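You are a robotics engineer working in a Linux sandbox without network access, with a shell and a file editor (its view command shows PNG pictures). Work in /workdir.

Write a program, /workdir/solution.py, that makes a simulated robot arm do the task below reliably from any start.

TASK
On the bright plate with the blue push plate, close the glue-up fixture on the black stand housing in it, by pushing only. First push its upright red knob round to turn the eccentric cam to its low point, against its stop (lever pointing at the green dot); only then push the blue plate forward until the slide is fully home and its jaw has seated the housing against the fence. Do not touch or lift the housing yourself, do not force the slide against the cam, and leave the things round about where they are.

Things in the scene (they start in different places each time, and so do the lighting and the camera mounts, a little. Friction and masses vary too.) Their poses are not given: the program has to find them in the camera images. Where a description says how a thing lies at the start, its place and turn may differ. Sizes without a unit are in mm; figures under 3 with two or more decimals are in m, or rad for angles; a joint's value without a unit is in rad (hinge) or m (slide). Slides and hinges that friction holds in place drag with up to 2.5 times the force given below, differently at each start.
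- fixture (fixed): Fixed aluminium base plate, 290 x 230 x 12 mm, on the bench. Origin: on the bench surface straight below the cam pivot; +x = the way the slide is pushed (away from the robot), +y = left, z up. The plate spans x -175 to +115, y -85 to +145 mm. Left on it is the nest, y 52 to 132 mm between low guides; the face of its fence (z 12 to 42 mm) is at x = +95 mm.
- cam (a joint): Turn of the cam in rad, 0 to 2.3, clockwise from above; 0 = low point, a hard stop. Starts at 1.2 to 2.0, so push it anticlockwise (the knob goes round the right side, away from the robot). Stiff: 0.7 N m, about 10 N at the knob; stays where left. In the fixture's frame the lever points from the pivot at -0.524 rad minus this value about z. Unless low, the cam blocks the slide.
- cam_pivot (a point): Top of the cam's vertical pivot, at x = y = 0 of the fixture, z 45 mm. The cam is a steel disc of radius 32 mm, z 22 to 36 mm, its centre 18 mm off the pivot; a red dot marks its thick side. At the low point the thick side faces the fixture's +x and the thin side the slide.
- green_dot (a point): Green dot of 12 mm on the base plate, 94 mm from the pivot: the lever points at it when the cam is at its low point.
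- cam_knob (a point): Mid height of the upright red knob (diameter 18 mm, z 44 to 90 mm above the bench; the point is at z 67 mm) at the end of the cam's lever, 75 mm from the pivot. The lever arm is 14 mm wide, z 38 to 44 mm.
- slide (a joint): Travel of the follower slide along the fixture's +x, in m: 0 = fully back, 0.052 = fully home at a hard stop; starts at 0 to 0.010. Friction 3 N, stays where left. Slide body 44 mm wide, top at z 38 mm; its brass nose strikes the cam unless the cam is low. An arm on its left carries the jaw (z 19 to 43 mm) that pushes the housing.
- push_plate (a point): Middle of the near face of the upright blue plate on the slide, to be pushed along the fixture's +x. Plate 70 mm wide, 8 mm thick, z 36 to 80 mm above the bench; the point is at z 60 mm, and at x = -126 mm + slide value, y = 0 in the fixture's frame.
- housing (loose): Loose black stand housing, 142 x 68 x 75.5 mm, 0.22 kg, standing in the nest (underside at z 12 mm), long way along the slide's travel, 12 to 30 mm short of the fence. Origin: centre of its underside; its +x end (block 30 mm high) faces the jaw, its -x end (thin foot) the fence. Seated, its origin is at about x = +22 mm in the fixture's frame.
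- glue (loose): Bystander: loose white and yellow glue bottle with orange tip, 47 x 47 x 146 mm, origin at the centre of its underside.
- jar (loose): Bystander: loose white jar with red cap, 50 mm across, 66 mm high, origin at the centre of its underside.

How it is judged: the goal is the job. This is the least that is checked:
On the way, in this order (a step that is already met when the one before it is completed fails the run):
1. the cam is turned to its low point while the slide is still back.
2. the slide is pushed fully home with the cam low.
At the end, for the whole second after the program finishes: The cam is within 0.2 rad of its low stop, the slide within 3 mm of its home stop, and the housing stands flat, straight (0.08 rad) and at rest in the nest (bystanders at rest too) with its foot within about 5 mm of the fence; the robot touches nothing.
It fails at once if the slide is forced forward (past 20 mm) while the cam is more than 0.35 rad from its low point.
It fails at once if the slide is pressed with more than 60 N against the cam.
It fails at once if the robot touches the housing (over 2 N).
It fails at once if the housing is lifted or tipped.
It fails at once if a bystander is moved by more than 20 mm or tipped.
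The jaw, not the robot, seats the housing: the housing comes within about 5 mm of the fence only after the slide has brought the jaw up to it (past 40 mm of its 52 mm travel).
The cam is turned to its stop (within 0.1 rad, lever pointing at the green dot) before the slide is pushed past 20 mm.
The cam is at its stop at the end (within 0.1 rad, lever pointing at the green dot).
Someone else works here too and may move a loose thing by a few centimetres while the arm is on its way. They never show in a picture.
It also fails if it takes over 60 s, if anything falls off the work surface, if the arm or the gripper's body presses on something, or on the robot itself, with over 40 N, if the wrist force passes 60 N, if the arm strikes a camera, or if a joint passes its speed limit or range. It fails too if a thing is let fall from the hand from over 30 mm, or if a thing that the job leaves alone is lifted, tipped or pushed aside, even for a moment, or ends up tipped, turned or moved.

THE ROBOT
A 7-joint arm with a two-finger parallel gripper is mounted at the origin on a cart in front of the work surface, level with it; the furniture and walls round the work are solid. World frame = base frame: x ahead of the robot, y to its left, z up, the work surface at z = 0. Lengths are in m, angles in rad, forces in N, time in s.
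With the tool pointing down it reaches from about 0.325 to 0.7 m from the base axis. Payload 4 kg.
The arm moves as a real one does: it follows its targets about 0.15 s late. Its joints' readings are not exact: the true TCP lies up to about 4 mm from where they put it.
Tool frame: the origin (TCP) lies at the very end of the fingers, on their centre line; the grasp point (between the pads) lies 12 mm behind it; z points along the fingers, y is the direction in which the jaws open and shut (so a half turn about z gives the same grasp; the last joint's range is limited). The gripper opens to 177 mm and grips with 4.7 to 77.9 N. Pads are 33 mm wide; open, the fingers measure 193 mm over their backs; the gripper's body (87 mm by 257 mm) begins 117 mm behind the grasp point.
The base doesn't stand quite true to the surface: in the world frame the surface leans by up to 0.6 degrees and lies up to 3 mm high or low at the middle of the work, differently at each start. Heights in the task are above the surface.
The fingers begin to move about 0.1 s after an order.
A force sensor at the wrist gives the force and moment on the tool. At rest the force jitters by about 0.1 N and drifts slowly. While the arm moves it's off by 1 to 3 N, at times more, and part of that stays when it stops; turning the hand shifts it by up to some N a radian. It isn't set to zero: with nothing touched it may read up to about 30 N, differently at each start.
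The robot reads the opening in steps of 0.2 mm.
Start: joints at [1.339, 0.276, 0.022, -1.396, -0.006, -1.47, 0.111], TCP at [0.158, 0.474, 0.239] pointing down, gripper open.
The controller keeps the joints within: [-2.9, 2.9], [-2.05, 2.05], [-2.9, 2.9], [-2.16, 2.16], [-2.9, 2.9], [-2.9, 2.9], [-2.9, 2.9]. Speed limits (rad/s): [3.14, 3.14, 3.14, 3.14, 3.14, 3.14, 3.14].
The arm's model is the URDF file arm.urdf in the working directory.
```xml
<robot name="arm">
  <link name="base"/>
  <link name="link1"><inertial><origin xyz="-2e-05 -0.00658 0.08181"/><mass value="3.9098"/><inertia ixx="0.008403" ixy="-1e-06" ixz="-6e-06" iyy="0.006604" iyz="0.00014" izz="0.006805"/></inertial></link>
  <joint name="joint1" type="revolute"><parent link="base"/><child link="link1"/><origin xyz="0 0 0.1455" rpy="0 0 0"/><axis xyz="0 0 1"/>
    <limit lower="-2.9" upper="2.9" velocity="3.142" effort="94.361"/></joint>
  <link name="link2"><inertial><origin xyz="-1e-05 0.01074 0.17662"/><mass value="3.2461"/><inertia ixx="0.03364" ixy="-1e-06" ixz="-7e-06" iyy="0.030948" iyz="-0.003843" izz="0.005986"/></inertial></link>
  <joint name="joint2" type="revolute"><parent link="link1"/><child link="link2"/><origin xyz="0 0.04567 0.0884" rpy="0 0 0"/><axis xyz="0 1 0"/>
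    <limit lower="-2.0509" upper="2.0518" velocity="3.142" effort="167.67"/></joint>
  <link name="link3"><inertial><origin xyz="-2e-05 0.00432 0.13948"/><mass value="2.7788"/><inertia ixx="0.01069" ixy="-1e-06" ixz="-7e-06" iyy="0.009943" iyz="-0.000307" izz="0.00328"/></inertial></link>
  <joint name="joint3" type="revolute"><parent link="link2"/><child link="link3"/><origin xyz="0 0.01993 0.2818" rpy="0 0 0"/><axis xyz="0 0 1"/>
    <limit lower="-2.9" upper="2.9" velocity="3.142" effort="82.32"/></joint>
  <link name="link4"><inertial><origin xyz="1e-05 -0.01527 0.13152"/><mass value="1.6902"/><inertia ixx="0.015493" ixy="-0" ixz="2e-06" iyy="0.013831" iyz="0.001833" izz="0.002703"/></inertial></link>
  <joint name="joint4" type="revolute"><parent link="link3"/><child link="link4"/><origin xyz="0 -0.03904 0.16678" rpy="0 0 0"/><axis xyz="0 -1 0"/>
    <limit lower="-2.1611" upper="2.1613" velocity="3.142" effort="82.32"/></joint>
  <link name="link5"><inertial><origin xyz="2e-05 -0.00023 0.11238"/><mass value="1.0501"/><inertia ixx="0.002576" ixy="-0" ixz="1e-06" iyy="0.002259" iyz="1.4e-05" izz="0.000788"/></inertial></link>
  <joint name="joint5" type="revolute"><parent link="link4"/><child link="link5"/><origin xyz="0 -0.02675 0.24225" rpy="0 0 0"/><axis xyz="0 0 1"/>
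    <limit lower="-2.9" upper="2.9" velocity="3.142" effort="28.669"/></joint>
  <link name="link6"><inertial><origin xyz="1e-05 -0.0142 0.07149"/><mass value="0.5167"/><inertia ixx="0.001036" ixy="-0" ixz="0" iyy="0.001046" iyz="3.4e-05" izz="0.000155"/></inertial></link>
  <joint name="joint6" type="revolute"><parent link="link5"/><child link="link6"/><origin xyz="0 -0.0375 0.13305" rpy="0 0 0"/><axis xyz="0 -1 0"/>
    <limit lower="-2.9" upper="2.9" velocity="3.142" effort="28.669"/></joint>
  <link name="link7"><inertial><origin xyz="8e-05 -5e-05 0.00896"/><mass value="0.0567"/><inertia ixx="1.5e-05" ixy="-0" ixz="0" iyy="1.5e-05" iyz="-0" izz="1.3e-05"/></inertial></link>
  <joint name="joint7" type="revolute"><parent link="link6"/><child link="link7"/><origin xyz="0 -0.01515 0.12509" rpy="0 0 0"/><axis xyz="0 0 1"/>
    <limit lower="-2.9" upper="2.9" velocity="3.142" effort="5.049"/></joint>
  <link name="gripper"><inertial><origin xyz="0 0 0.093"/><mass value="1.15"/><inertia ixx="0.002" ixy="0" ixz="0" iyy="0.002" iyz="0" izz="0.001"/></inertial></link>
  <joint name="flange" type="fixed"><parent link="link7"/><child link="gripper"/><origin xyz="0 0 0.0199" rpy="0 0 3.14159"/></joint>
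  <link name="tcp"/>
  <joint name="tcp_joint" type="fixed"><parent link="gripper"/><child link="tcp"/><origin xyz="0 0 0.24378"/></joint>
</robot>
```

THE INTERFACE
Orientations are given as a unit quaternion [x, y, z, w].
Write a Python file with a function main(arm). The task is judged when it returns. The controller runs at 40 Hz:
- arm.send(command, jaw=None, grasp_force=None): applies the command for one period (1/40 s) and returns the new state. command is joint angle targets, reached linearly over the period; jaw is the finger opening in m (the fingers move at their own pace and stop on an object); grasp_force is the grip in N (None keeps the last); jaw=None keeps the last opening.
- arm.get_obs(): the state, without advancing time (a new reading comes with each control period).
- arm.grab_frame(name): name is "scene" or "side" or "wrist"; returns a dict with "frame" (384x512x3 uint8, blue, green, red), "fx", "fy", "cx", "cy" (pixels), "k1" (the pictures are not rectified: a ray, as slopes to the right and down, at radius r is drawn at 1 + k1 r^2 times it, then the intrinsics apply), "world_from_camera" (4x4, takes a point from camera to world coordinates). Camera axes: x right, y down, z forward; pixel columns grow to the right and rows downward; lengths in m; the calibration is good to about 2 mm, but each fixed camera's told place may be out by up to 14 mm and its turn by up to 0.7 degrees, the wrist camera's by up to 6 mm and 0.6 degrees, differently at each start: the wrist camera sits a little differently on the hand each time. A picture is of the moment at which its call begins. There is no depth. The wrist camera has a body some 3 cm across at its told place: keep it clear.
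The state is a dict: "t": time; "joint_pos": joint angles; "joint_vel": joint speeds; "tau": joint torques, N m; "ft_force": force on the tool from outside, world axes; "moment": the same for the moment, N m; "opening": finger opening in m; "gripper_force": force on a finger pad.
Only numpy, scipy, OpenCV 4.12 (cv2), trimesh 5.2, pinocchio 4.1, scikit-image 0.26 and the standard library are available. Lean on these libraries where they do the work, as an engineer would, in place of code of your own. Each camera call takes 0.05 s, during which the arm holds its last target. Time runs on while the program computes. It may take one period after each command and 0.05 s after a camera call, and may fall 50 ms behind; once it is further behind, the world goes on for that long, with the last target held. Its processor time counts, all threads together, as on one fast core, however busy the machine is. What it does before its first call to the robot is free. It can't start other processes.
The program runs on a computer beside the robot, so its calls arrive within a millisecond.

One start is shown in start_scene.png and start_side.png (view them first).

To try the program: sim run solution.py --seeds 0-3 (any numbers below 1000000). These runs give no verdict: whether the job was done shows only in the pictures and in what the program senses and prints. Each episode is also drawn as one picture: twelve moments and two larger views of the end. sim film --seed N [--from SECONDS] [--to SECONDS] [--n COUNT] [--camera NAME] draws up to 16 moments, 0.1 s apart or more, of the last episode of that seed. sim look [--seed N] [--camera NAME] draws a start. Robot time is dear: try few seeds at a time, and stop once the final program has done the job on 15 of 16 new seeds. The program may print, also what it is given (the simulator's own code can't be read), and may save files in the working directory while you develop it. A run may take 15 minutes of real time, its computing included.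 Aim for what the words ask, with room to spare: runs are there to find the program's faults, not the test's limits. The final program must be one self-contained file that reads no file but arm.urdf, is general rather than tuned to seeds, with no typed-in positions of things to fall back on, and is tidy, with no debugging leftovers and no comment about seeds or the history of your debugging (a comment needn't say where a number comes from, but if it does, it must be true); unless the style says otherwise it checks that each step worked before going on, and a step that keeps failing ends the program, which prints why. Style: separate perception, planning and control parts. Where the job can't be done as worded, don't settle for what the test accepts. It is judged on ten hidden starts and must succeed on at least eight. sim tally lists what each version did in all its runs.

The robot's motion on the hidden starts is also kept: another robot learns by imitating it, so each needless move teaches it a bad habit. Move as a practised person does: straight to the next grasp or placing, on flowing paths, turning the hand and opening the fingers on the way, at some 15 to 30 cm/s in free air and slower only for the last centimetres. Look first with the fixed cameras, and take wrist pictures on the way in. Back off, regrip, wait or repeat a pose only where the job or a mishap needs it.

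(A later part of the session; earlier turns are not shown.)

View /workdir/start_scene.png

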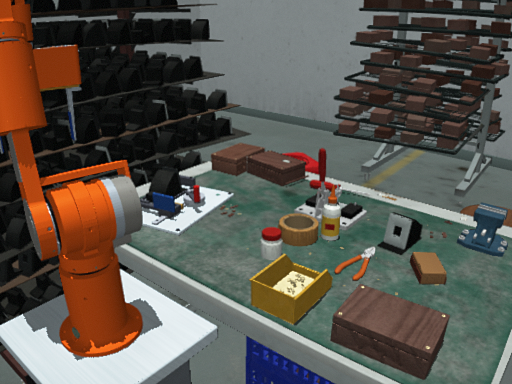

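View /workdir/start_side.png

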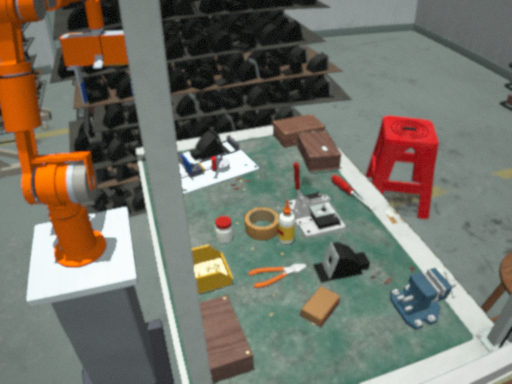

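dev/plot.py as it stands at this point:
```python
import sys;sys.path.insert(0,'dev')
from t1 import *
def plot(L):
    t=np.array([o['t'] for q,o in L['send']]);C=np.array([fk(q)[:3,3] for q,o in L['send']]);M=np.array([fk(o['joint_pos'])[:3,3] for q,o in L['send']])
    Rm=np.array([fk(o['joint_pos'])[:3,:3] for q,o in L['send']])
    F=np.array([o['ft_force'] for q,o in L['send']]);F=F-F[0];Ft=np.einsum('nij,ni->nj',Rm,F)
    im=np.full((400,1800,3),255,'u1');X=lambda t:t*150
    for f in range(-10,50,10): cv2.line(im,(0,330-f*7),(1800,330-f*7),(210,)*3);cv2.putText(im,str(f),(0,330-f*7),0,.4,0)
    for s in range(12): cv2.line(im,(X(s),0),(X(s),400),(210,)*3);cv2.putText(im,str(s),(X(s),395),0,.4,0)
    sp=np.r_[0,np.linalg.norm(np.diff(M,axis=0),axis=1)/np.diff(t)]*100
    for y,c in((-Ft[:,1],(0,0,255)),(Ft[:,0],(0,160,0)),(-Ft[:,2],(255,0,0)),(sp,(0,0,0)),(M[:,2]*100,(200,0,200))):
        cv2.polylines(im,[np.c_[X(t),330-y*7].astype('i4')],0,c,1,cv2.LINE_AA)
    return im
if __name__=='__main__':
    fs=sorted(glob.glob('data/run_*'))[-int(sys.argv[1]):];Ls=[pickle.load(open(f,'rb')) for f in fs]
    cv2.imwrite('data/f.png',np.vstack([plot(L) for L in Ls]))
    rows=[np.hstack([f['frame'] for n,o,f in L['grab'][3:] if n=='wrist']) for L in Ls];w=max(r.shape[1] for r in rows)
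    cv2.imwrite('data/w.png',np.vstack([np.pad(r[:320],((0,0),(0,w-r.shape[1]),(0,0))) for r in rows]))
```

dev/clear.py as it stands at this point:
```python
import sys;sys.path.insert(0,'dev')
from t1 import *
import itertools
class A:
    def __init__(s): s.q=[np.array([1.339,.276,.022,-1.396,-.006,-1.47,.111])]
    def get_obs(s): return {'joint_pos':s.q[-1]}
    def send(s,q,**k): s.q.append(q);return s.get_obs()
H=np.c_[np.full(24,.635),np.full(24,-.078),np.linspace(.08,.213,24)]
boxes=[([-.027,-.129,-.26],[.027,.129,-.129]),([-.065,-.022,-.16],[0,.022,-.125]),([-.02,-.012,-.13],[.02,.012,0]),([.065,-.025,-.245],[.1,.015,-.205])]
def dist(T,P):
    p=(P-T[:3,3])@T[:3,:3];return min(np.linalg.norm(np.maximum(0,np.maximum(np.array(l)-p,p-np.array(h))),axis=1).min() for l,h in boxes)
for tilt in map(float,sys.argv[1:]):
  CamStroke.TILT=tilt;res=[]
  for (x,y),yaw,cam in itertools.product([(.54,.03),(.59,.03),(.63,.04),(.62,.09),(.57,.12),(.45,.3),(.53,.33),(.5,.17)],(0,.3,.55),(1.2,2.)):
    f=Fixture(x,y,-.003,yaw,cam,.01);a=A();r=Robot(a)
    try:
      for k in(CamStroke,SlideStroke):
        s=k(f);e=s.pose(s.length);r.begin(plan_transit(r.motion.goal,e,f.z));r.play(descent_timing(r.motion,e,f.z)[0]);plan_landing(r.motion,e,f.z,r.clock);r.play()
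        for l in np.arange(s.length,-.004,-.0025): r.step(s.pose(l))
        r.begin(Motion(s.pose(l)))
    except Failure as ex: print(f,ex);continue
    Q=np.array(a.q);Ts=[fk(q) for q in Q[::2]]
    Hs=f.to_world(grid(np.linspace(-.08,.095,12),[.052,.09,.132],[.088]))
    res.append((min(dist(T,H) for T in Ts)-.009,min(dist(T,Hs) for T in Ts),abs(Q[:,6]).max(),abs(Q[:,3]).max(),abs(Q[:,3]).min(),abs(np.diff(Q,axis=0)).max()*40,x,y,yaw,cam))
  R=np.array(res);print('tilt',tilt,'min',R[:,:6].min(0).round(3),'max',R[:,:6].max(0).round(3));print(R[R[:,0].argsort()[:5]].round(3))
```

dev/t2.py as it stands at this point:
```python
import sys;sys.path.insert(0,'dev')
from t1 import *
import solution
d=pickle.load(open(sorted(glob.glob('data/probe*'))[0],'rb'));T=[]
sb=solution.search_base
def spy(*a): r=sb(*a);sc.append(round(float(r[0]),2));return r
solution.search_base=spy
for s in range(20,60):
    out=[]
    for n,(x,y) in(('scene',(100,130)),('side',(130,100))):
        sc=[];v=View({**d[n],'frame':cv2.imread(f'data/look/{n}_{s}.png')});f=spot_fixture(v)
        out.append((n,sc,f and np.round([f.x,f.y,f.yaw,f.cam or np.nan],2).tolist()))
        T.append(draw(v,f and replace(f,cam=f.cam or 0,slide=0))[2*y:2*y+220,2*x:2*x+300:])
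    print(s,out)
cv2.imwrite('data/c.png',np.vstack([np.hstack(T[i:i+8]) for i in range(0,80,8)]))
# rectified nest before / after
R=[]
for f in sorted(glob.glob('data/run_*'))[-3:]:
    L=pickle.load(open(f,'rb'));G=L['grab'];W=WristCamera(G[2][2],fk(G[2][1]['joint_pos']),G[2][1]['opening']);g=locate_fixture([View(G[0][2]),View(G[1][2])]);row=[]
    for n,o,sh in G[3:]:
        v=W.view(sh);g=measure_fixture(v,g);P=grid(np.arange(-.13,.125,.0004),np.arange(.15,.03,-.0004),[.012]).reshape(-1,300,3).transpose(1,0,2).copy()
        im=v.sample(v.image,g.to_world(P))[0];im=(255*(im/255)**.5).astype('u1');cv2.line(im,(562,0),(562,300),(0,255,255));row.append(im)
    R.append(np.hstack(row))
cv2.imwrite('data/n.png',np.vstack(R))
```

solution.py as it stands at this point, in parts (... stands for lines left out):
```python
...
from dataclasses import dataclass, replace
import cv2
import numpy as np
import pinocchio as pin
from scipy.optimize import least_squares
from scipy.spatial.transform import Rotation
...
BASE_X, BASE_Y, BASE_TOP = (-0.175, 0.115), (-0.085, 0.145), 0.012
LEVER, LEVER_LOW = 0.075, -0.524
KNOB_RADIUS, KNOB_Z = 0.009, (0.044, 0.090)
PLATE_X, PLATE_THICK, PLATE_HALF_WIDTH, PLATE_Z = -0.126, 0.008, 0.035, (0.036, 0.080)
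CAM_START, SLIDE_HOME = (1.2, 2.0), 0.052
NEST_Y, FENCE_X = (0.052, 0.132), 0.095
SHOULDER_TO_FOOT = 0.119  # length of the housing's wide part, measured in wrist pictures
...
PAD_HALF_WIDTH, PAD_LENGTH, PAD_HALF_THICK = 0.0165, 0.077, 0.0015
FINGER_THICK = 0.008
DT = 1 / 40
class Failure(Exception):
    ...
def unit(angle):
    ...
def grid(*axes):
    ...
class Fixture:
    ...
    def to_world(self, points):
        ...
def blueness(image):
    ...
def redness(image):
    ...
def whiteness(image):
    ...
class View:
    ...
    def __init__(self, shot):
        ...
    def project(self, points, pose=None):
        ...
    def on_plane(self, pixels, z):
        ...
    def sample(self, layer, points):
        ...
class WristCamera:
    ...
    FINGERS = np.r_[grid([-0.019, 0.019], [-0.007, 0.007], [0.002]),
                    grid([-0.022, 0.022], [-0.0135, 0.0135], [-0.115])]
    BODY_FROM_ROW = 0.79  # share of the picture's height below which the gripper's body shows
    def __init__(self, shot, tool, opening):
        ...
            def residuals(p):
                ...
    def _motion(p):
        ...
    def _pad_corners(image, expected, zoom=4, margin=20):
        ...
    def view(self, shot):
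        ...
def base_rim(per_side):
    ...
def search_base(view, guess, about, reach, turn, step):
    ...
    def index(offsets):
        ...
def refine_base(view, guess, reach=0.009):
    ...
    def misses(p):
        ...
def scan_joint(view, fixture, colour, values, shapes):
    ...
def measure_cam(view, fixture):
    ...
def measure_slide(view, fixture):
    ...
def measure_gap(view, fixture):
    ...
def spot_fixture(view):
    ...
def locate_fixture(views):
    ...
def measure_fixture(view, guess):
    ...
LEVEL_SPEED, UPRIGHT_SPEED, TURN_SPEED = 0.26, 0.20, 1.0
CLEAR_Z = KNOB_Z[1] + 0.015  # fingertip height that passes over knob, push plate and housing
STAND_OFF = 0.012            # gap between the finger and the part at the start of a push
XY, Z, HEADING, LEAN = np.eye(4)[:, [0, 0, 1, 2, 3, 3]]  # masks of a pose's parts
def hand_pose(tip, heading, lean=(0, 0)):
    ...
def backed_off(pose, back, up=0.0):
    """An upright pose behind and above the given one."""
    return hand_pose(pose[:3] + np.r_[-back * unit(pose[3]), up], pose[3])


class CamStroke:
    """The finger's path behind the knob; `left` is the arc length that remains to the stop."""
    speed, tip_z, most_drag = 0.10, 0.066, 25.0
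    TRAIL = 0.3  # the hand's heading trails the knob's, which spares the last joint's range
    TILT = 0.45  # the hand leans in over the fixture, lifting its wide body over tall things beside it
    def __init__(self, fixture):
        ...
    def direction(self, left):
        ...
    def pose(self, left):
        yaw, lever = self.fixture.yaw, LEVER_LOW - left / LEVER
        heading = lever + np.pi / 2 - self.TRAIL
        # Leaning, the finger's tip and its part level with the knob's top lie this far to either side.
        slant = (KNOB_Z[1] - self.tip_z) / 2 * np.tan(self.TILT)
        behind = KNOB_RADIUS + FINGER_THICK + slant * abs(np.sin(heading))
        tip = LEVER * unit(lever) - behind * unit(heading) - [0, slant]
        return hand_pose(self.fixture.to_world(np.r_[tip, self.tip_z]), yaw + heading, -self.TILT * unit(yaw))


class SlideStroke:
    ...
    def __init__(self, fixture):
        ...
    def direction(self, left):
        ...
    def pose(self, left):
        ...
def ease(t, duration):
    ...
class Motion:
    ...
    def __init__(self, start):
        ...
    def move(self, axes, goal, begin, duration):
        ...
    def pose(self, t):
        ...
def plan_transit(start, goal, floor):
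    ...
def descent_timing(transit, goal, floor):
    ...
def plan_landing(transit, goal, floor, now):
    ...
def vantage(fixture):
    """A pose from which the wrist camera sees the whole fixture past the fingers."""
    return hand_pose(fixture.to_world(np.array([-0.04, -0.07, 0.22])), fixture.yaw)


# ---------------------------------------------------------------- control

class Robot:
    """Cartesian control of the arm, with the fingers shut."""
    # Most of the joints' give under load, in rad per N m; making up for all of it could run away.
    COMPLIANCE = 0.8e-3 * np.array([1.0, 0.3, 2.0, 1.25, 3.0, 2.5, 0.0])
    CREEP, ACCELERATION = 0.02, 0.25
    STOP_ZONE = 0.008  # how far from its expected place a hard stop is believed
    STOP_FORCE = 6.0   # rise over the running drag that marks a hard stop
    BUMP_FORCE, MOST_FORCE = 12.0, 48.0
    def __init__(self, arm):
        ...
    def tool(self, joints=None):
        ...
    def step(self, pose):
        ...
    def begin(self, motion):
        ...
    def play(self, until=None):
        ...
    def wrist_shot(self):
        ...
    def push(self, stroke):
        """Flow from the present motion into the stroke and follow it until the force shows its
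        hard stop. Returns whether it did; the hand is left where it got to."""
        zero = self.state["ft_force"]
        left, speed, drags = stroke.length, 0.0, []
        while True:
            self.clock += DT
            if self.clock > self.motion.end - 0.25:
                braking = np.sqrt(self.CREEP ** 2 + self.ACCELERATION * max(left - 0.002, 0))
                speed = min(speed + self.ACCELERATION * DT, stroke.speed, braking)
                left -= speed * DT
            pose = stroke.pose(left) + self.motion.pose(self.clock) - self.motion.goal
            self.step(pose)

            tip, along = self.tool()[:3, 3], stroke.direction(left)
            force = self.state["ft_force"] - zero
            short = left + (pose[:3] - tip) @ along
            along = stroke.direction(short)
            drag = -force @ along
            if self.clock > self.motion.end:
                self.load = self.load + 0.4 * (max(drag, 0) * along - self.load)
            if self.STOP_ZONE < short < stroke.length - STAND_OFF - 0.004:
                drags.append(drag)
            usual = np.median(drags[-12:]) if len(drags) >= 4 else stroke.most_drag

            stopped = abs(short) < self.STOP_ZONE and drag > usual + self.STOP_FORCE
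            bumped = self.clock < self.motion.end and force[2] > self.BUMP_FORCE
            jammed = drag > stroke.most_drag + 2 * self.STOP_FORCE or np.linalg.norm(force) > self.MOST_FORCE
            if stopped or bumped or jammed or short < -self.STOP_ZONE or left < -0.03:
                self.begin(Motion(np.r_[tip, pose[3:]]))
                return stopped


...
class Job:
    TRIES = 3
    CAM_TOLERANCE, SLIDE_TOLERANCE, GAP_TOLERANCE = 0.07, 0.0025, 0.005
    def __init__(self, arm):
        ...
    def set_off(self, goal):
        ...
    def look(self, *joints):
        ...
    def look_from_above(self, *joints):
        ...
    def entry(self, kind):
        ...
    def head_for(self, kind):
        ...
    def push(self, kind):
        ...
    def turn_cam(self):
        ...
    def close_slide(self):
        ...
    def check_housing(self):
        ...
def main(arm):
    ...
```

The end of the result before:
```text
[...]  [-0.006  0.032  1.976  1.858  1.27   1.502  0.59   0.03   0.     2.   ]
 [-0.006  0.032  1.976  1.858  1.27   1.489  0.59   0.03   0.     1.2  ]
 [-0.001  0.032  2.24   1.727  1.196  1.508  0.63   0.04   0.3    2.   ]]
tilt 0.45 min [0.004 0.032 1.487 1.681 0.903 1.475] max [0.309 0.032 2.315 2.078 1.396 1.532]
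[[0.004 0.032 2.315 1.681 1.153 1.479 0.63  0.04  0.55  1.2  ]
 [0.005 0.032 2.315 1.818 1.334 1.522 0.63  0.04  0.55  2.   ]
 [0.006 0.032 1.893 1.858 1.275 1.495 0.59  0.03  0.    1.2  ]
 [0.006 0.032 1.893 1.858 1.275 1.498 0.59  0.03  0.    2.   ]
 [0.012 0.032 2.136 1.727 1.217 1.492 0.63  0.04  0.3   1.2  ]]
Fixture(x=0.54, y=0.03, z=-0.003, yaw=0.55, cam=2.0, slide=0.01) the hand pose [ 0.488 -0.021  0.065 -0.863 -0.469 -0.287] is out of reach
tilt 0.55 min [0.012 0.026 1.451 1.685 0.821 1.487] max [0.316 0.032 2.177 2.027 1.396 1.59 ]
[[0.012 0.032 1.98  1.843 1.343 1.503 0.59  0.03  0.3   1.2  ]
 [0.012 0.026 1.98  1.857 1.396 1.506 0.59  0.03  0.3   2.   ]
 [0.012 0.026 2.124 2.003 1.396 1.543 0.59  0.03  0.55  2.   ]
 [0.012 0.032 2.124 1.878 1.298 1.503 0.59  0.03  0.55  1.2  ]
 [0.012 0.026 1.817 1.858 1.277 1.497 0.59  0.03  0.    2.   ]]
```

```bash
cd /workdir; sed -i 's/for tilt in map(float,sys.argv\[1:\]):/for tilt,CamStroke.TRAIL,CamStroke.tip_z in sys.argv[1:]:/; s/print(.tilt.,tilt,/print("tilt",tilt,CamStroke.TRAIL,CamStroke.tip_z,/; s/\[:5\]\]/[:4]]/' dev/clear.py
python -c "import numpy as np;np.set_printoptions(suppress=True,linewidth=200);import sys;sys.argv=['',(.5,.3,.068),(.5,.15,.068),(.5,0,.068),(.47,.15,.07)];exec(open('dev/clear.py').read())"
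```

```text
tilt 0.5 0.3 0.068 min [0.012 0.032 1.469 1.685 0.856 1.485] max [0.316 0.032 2.248 2.105 1.396 1.522]
[[0.012 0.032 2.038 1.843 1.396 1.507 0.59  0.03  0.3   2.   ]
 [0.012 0.032 2.038 1.843 1.34  1.496 0.59  0.03  0.3   1.2  ]
 [0.012 0.032 2.199 1.841 1.293 1.489 0.59  0.03  0.55  1.2  ]
 [0.012 0.032 2.199 1.971 1.396 1.522 0.59  0.03  0.55  2.   ]]
tilt 0.5 0.15 0.068 min [0.005 0.032 1.624 1.685 0.856 1.488] max [0.313 0.032 2.408 2.113 1.396 1.533]
[[0.005 0.032 2.408 1.708 1.162 1.496 0.63  0.04  0.55  1.2  ]
 [0.006 0.032 2.408 1.857 1.345 1.531 0.63  0.04  0.55  2.   ]
 [0.009 0.032 2.196 1.843 1.344 1.501 0.59  0.03  0.3   1.2  ]
 [0.009 0.032 2.013 1.858 1.267 1.503 0.59  0.03  0.    2.   ]]
tilt 0.5 0 0.068 min [0.002 0.032 1.78  1.685 0.852 1.49 ] max [0.304 0.032 2.564 2.121 1.396 1.543]
[[0.002 0.032 2.564 1.864 1.341 1.54  0.63  0.04  0.55  2.   ]
 [0.002 0.032 2.564 1.706 1.164 1.498 0.63  0.04  0.55  1.2  ]
 [0.005 0.032 2.17  1.858 1.258 1.51  0.59  0.03  0.    2.   ]
 [0.005 0.032 2.17  1.858 1.258 1.507 0.59  0.03  0.    1.2  ]]
tilt 0.47 0.15 0.07 min [0.004 0.032 1.637 1.683 0.873 1.478] max [0.311 0.032 2.449 2.093 1.396 1.538]
[[0.004 0.032 2.449 1.834 1.343 1.53  0.63  0.04  0.55  2.   ]
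 [0.004 0.032 2.449 1.683 1.159 1.484 0.63  0.04  0.55  1.2  ]
 [0.009 0.032 2.231 1.843 1.341 1.496 0.59  0.03  0.3   1.2  ]
 [0.009 0.032 2.037 1.858 1.262 1.503 0.59  0.03  0.    2.   ]]
```

```bash
cd /workdir; sed -i 's/0.10, 0.066, 25.0/0.10, 0.068, 25.0/; s/TILT = 0.45  #/TILT = 0.5   #/' solution.py; cat solution.py dev/tail.py > dev/logged.py; sim run dev/logged.py --seeds 22,25,53,54; python dev/plot.py 4
```

View /workdir/data/f.png

View /workdir/data/w.png

```text
seed 22: ran (11.27 s)
  peaks (forces smoothed over 0.04 s; joint_speed as a share of its limit): {'wrist_N': 34.84, 'joint_speed': 0.56}
  printed:
    coarse x575.0 y52.6 z0.0 yaw0.363 cam 1.2 sl None
    seen x587.0 y44.0 z-3.5 yaw0.360 cam 1.237 sl None
    push True t 6.03 short -0.6 load 16.7 q7 -2.25
    seen x586.7 y44.0 z-3.5 yaw0.360 cam 0.0 sl 6.2
    push True t 9.00 short 0.8 load 10.6 q7 -1.79
    seen x586.7 y44.3 z-4.0 yaw0.360 cam 0.001 sl 52.5
    Closed: cam 0.00 rad, slide 52.5 mm, housing 1.0 mm from the fence.
seed 25: ran (11.3 s)
  peaks (forces smoothed over 0.04 s; joint_speed as a share of its limit): {'wrist_N': 29.19, 'joint_speed': 0.64}
  printed:
    coarse x544.7 y35.9 z0.0 yaw0.222 cam 1.2 sl None
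    seen x547.5 y36.3 z-2.1 yaw0.245 cam 1.286 sl 2.5
    push True t 5.88 short -0.7 load 14.4 q7 -2.12
    seen x547.7 y35.9 z-1.7 yaw0.244 cam -0.004 sl 3.1
    push True t 9.03 short 0.1 load 9.6 q7 -1.66
    seen x547.6 y36.3 z-1.9 yaw0.243 cam -0.002 sl 53.8
    Closed: cam -0.00 rad, slide 53.8 mm, housing 2.0 mm from the fence.
seed 53: ran (11.62 s)
  peaks (forces smoothed over 0.04 s; joint_speed as a share of its limit): {'wrist_N': 35.71, 'joint_speed': 0.59}
  printed:
    coarse x596.0 y116.4 z0.0 yaw0.488 cam 2.0 sl None
    seen x586.9 y99.8 z-1.3 yaw0.468 cam 1.965 sl 6.7
    push True t 6.25 short -2.1 load 17.1 q7 -2.28
    seen x587.5 y99.4 z-0.6 yaw0.468 cam -0.007 sl 9.1
    push True t 9.35 short -0.0 load 11.5 q7 -1.80
    seen x587.1 y99.6 z-1.0 yaw0.467 cam -0.007 sl 53.8
    Closed: cam -0.01 rad, slide 53.8 mm, housing 1.0 mm from the fence.
seed 54: ran (10.55 s)
  peaks (forces smoothed over 0.04 s; joint_speed as a share of its limit): {'wrist_N': 43.82, 'joint_speed': 0.55}
  printed:
    coarse x483.5 y262.3 z0.0 yaw0.373 cam 1.975 sl None
    seen x488.4 y275.1 z-1.9 yaw0.321 cam 1.919 sl 8.8
    push True t 5.35 short -2.7 load 15.2 q7 -1.92
    seen x486.1 y276.4 z-1.3 yaw0.318 cam 0.006 sl 9.1
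    push True t 8.28 short -0.3 load 10.4 q7 -1.22
    seen x486.8 y276.6 z-1.8 yaw0.327 cam 0.007 sl 52.7
    Closed: cam 0.01 rad, slide 52.7 mm, housing 1.5 mm from the fence.
seed 22 drawn, picture: /workdir/pics/film_18_22.png
seed 25 drawn, picture: /workdir/pics/film_18_25.png
seed 53 drawn, picture: /workdir/pics/film_18_53.png
seed 54 drawn, picture: /workdir/pics/film_18_54.png
4 run
```

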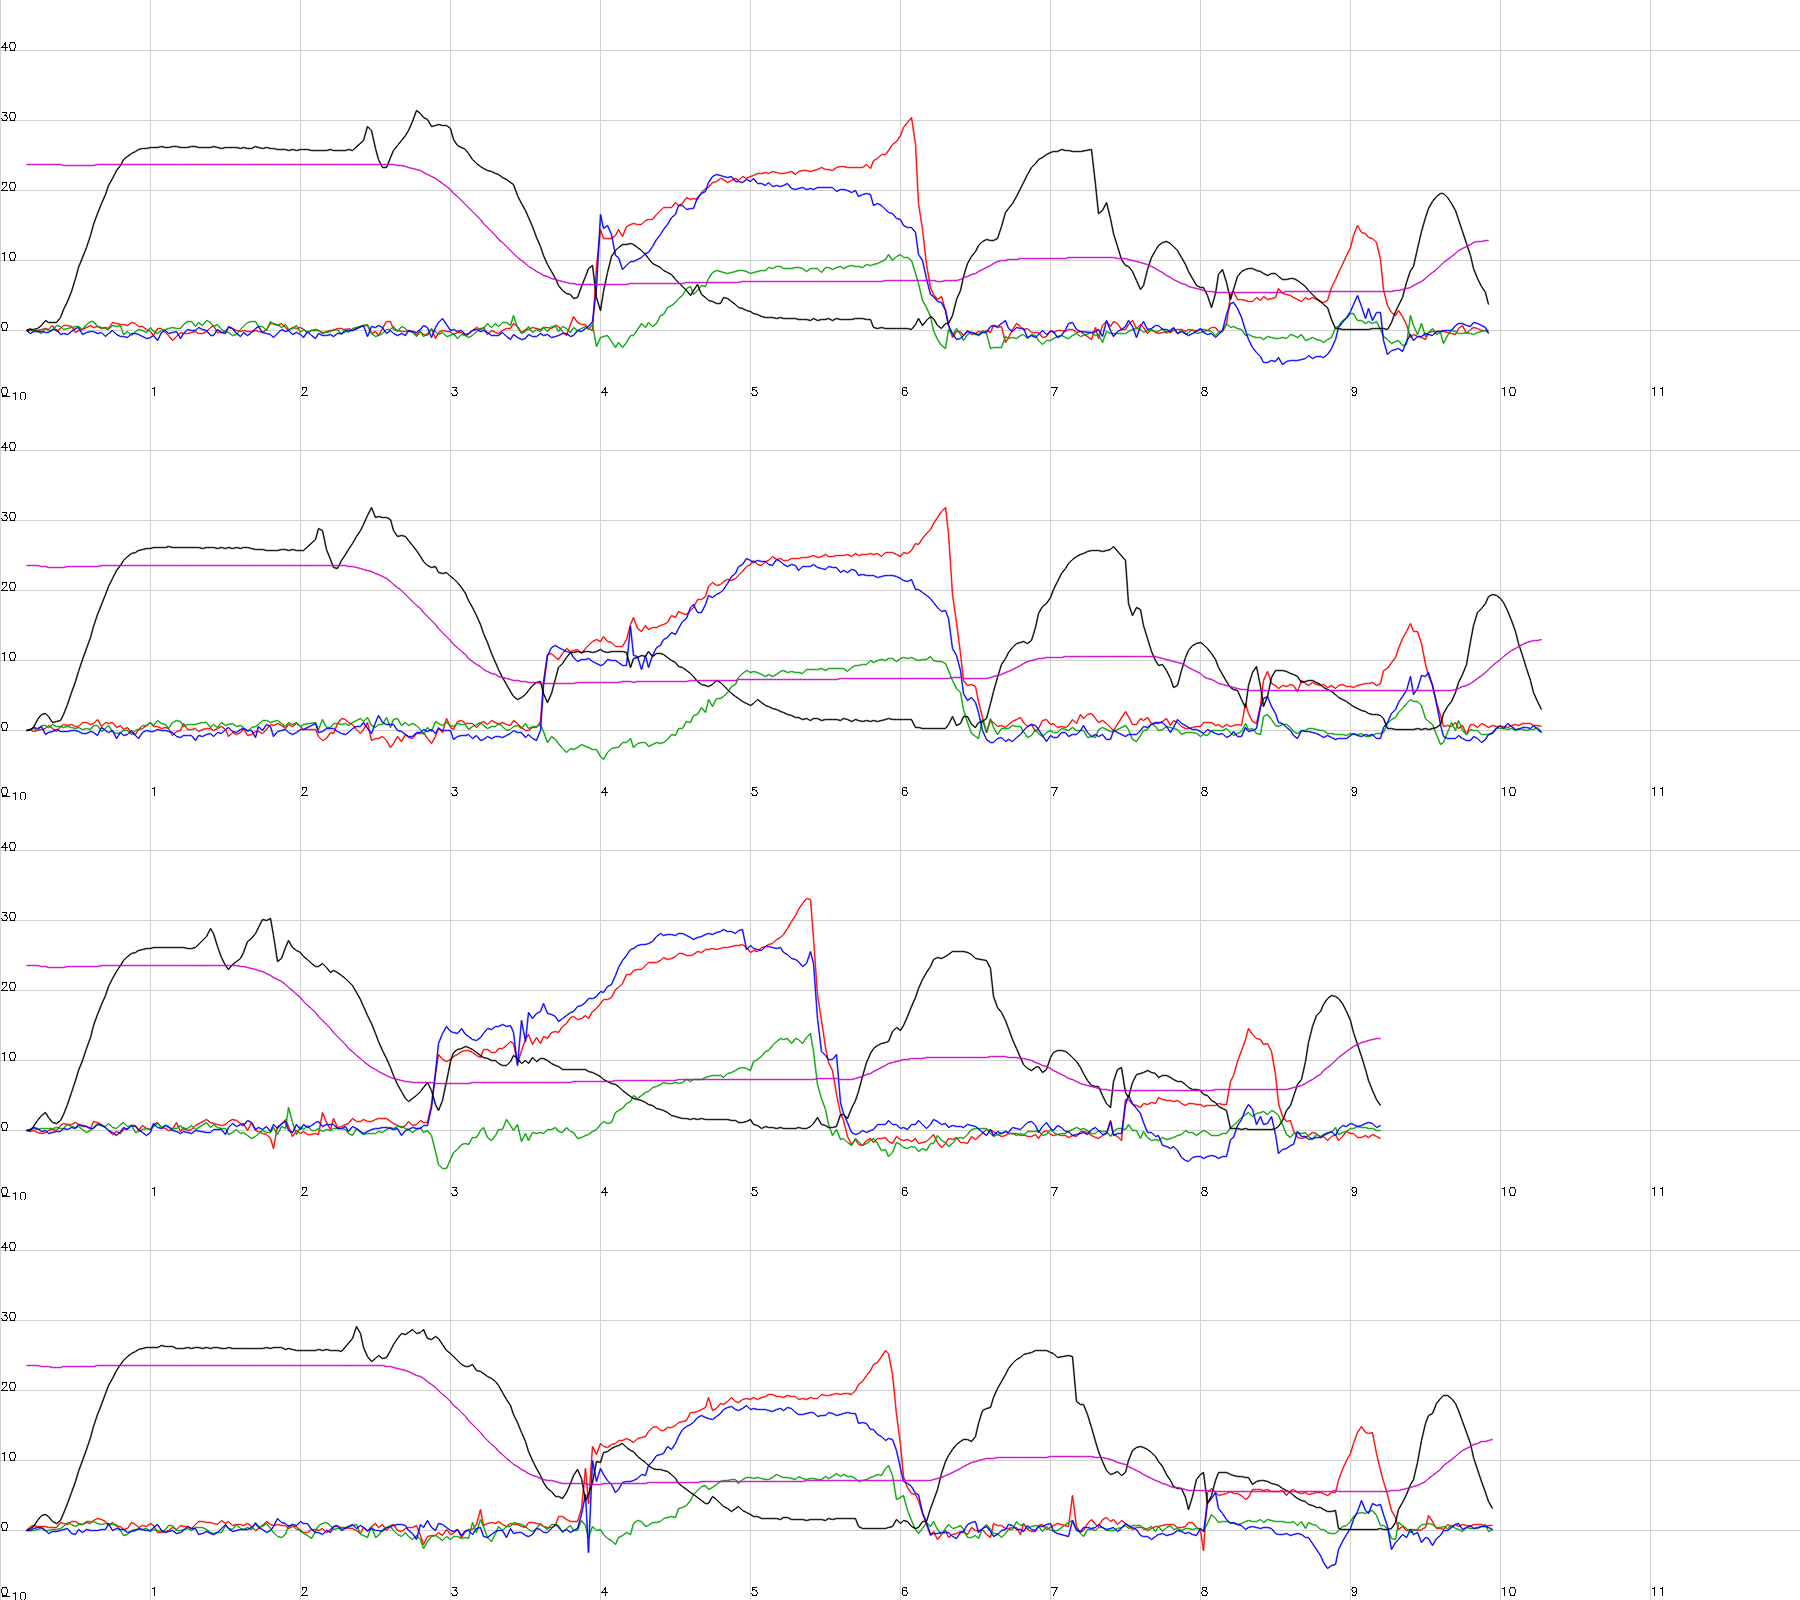

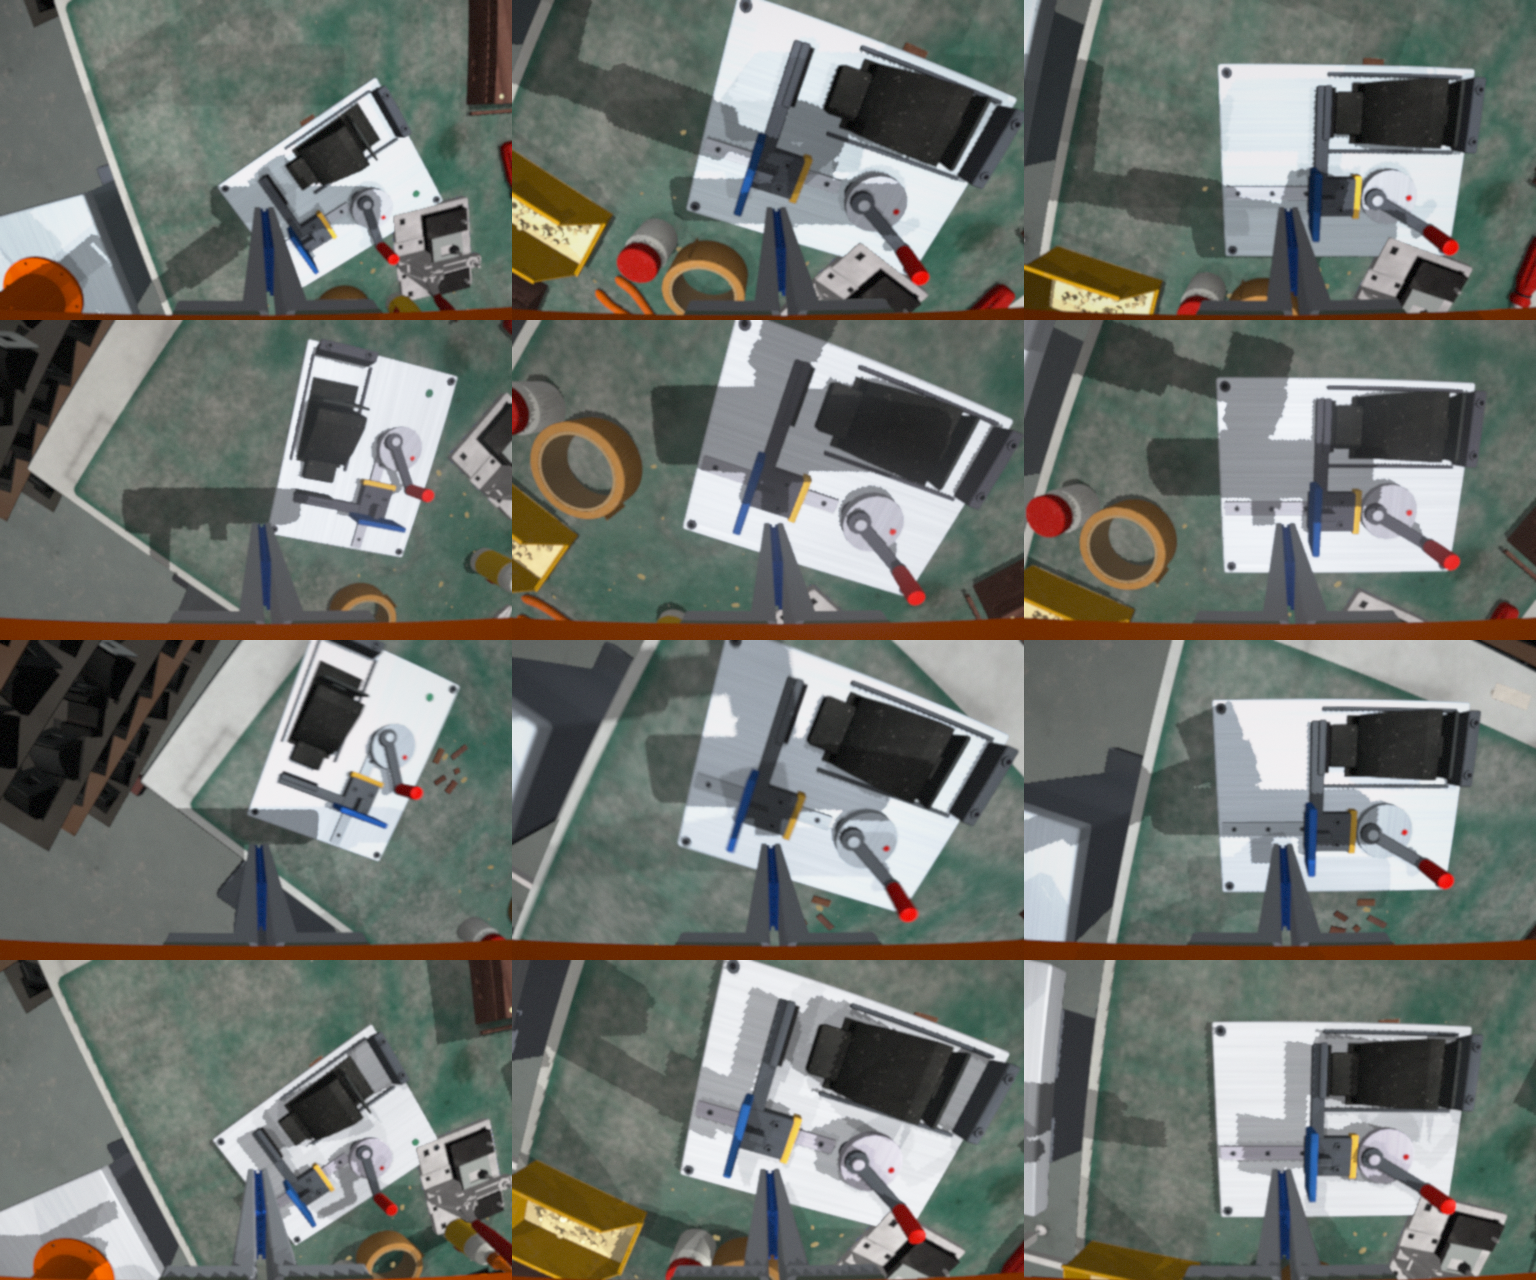

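```bash
cd /workdir; python - <<'E'
s=open('solution.py').read()
def rep(a,b):
    global s
    assert s.count(a)==1,a
    s=s.replace(a,b)
rep('''        return hand_pose(self.fixture.to_world(np.r_[tip, self.tip_z]), yaw''','''        z = self.tip_z + FINGER_THICK * np.sin(heading) * np.sin(self.TILT)  # the finger's back stays level
        return hand_pose(self.fixture.to_world(np.r_[tip, z]), yaw''')
rep('''    STOP_ZONE = 0.008''','''    YIELD_RATE, MOST_YIELD = 0.001, 0.005  # giving way to vertical rubbing, m/s per N and m
    STOP_ZONE = 0.008''')
rep("left, speed, drags = stroke.length, 0.0, []","left, speed, lift, drags = stroke.length, 0.0, 0.0, []")
rep("pose = stroke.pose(left) + self.motion","pose = stroke.pose(left) + lift * Z + self.motion")
rep('''* along - self.load)
''','''* along - self.load)
                lift = np.clip(lift + self.YIELD_RATE * force[2] * DT, -self.MOST_YIELD, self.MOST_YIELD)
''')
open('solution.py','w').write(s)
import cv2,numpy as np
T=[cv2.imread(f'data/look/side_{s}.png')[110:290,140:370] for s in range(20,60)]
cv2.imwrite('data/c.png',np.vstack([np.hstack(T[i:i+8]) for i in range(0,40,8)]))
E
cat solution.py dev/tail.py > dev/logged.py; sim run dev/logged.py --seeds 22,54; python dev/plot.py 2
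```

View /workdir/data/f.png

View /workdir/data/c.png

```text
seed 22: ran (11.02 s)
  peaks (forces smoothed over 0.04 s; joint_speed as a share of its limit): {'wrist_N': 20.76, 'joint_speed': 0.58}
  printed:
    coarse x575.0 y52.6 z0.0 yaw0.363 cam 1.2 sl None
    seen x587.0 y44.0 z-3.5 yaw0.360 cam 1.237 sl None
    push True t 5.83 short -0.5 load 17.7 q7 -2.21
    seen x586.7 y44.0 z-3.5 yaw0.360 cam -0.0 sl 6.0
    push True t 8.75 short 0.7 load 9.6 q7 -1.79
    seen x586.7 y44.2 z-4.0 yaw0.360 cam 0.001 sl 52.4
    Closed: cam 0.00 rad, slide 52.4 mm, housing 1.0 mm from the fence.
seed 54: ran (10.6 s)
  peaks (forces smoothed over 0.04 s; joint_speed as a share of its limit): {'wrist_N': 28.78, 'joint_speed': 0.57}
  printed:
    coarse x483.5 y262.3 z0.0 yaw0.373 cam 1.975 sl None
    seen x488.4 y275.1 z-1.9 yaw0.321 cam 1.919 sl 8.8
    push True t 5.40 short -2.7 load 17.4 q7 -1.94
    seen x486.1 y276.4 z-1.3 yaw0.318 cam 0.006 sl 9.2
    push True t 8.32 short -0.2 load 9.9 q7 -1.22
    seen x486.8 y276.6 z-1.8 yaw0.326 cam 0.007 sl 52.7
    Closed: cam 0.01 rad, slide 52.7 mm, housing 1.5 mm from the fence.
seed 22 drawn, picture: /workdir/pics/film_20_22.png
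seed 54 drawn, picture: /workdir/pics/film_20_54.png
2 run
```

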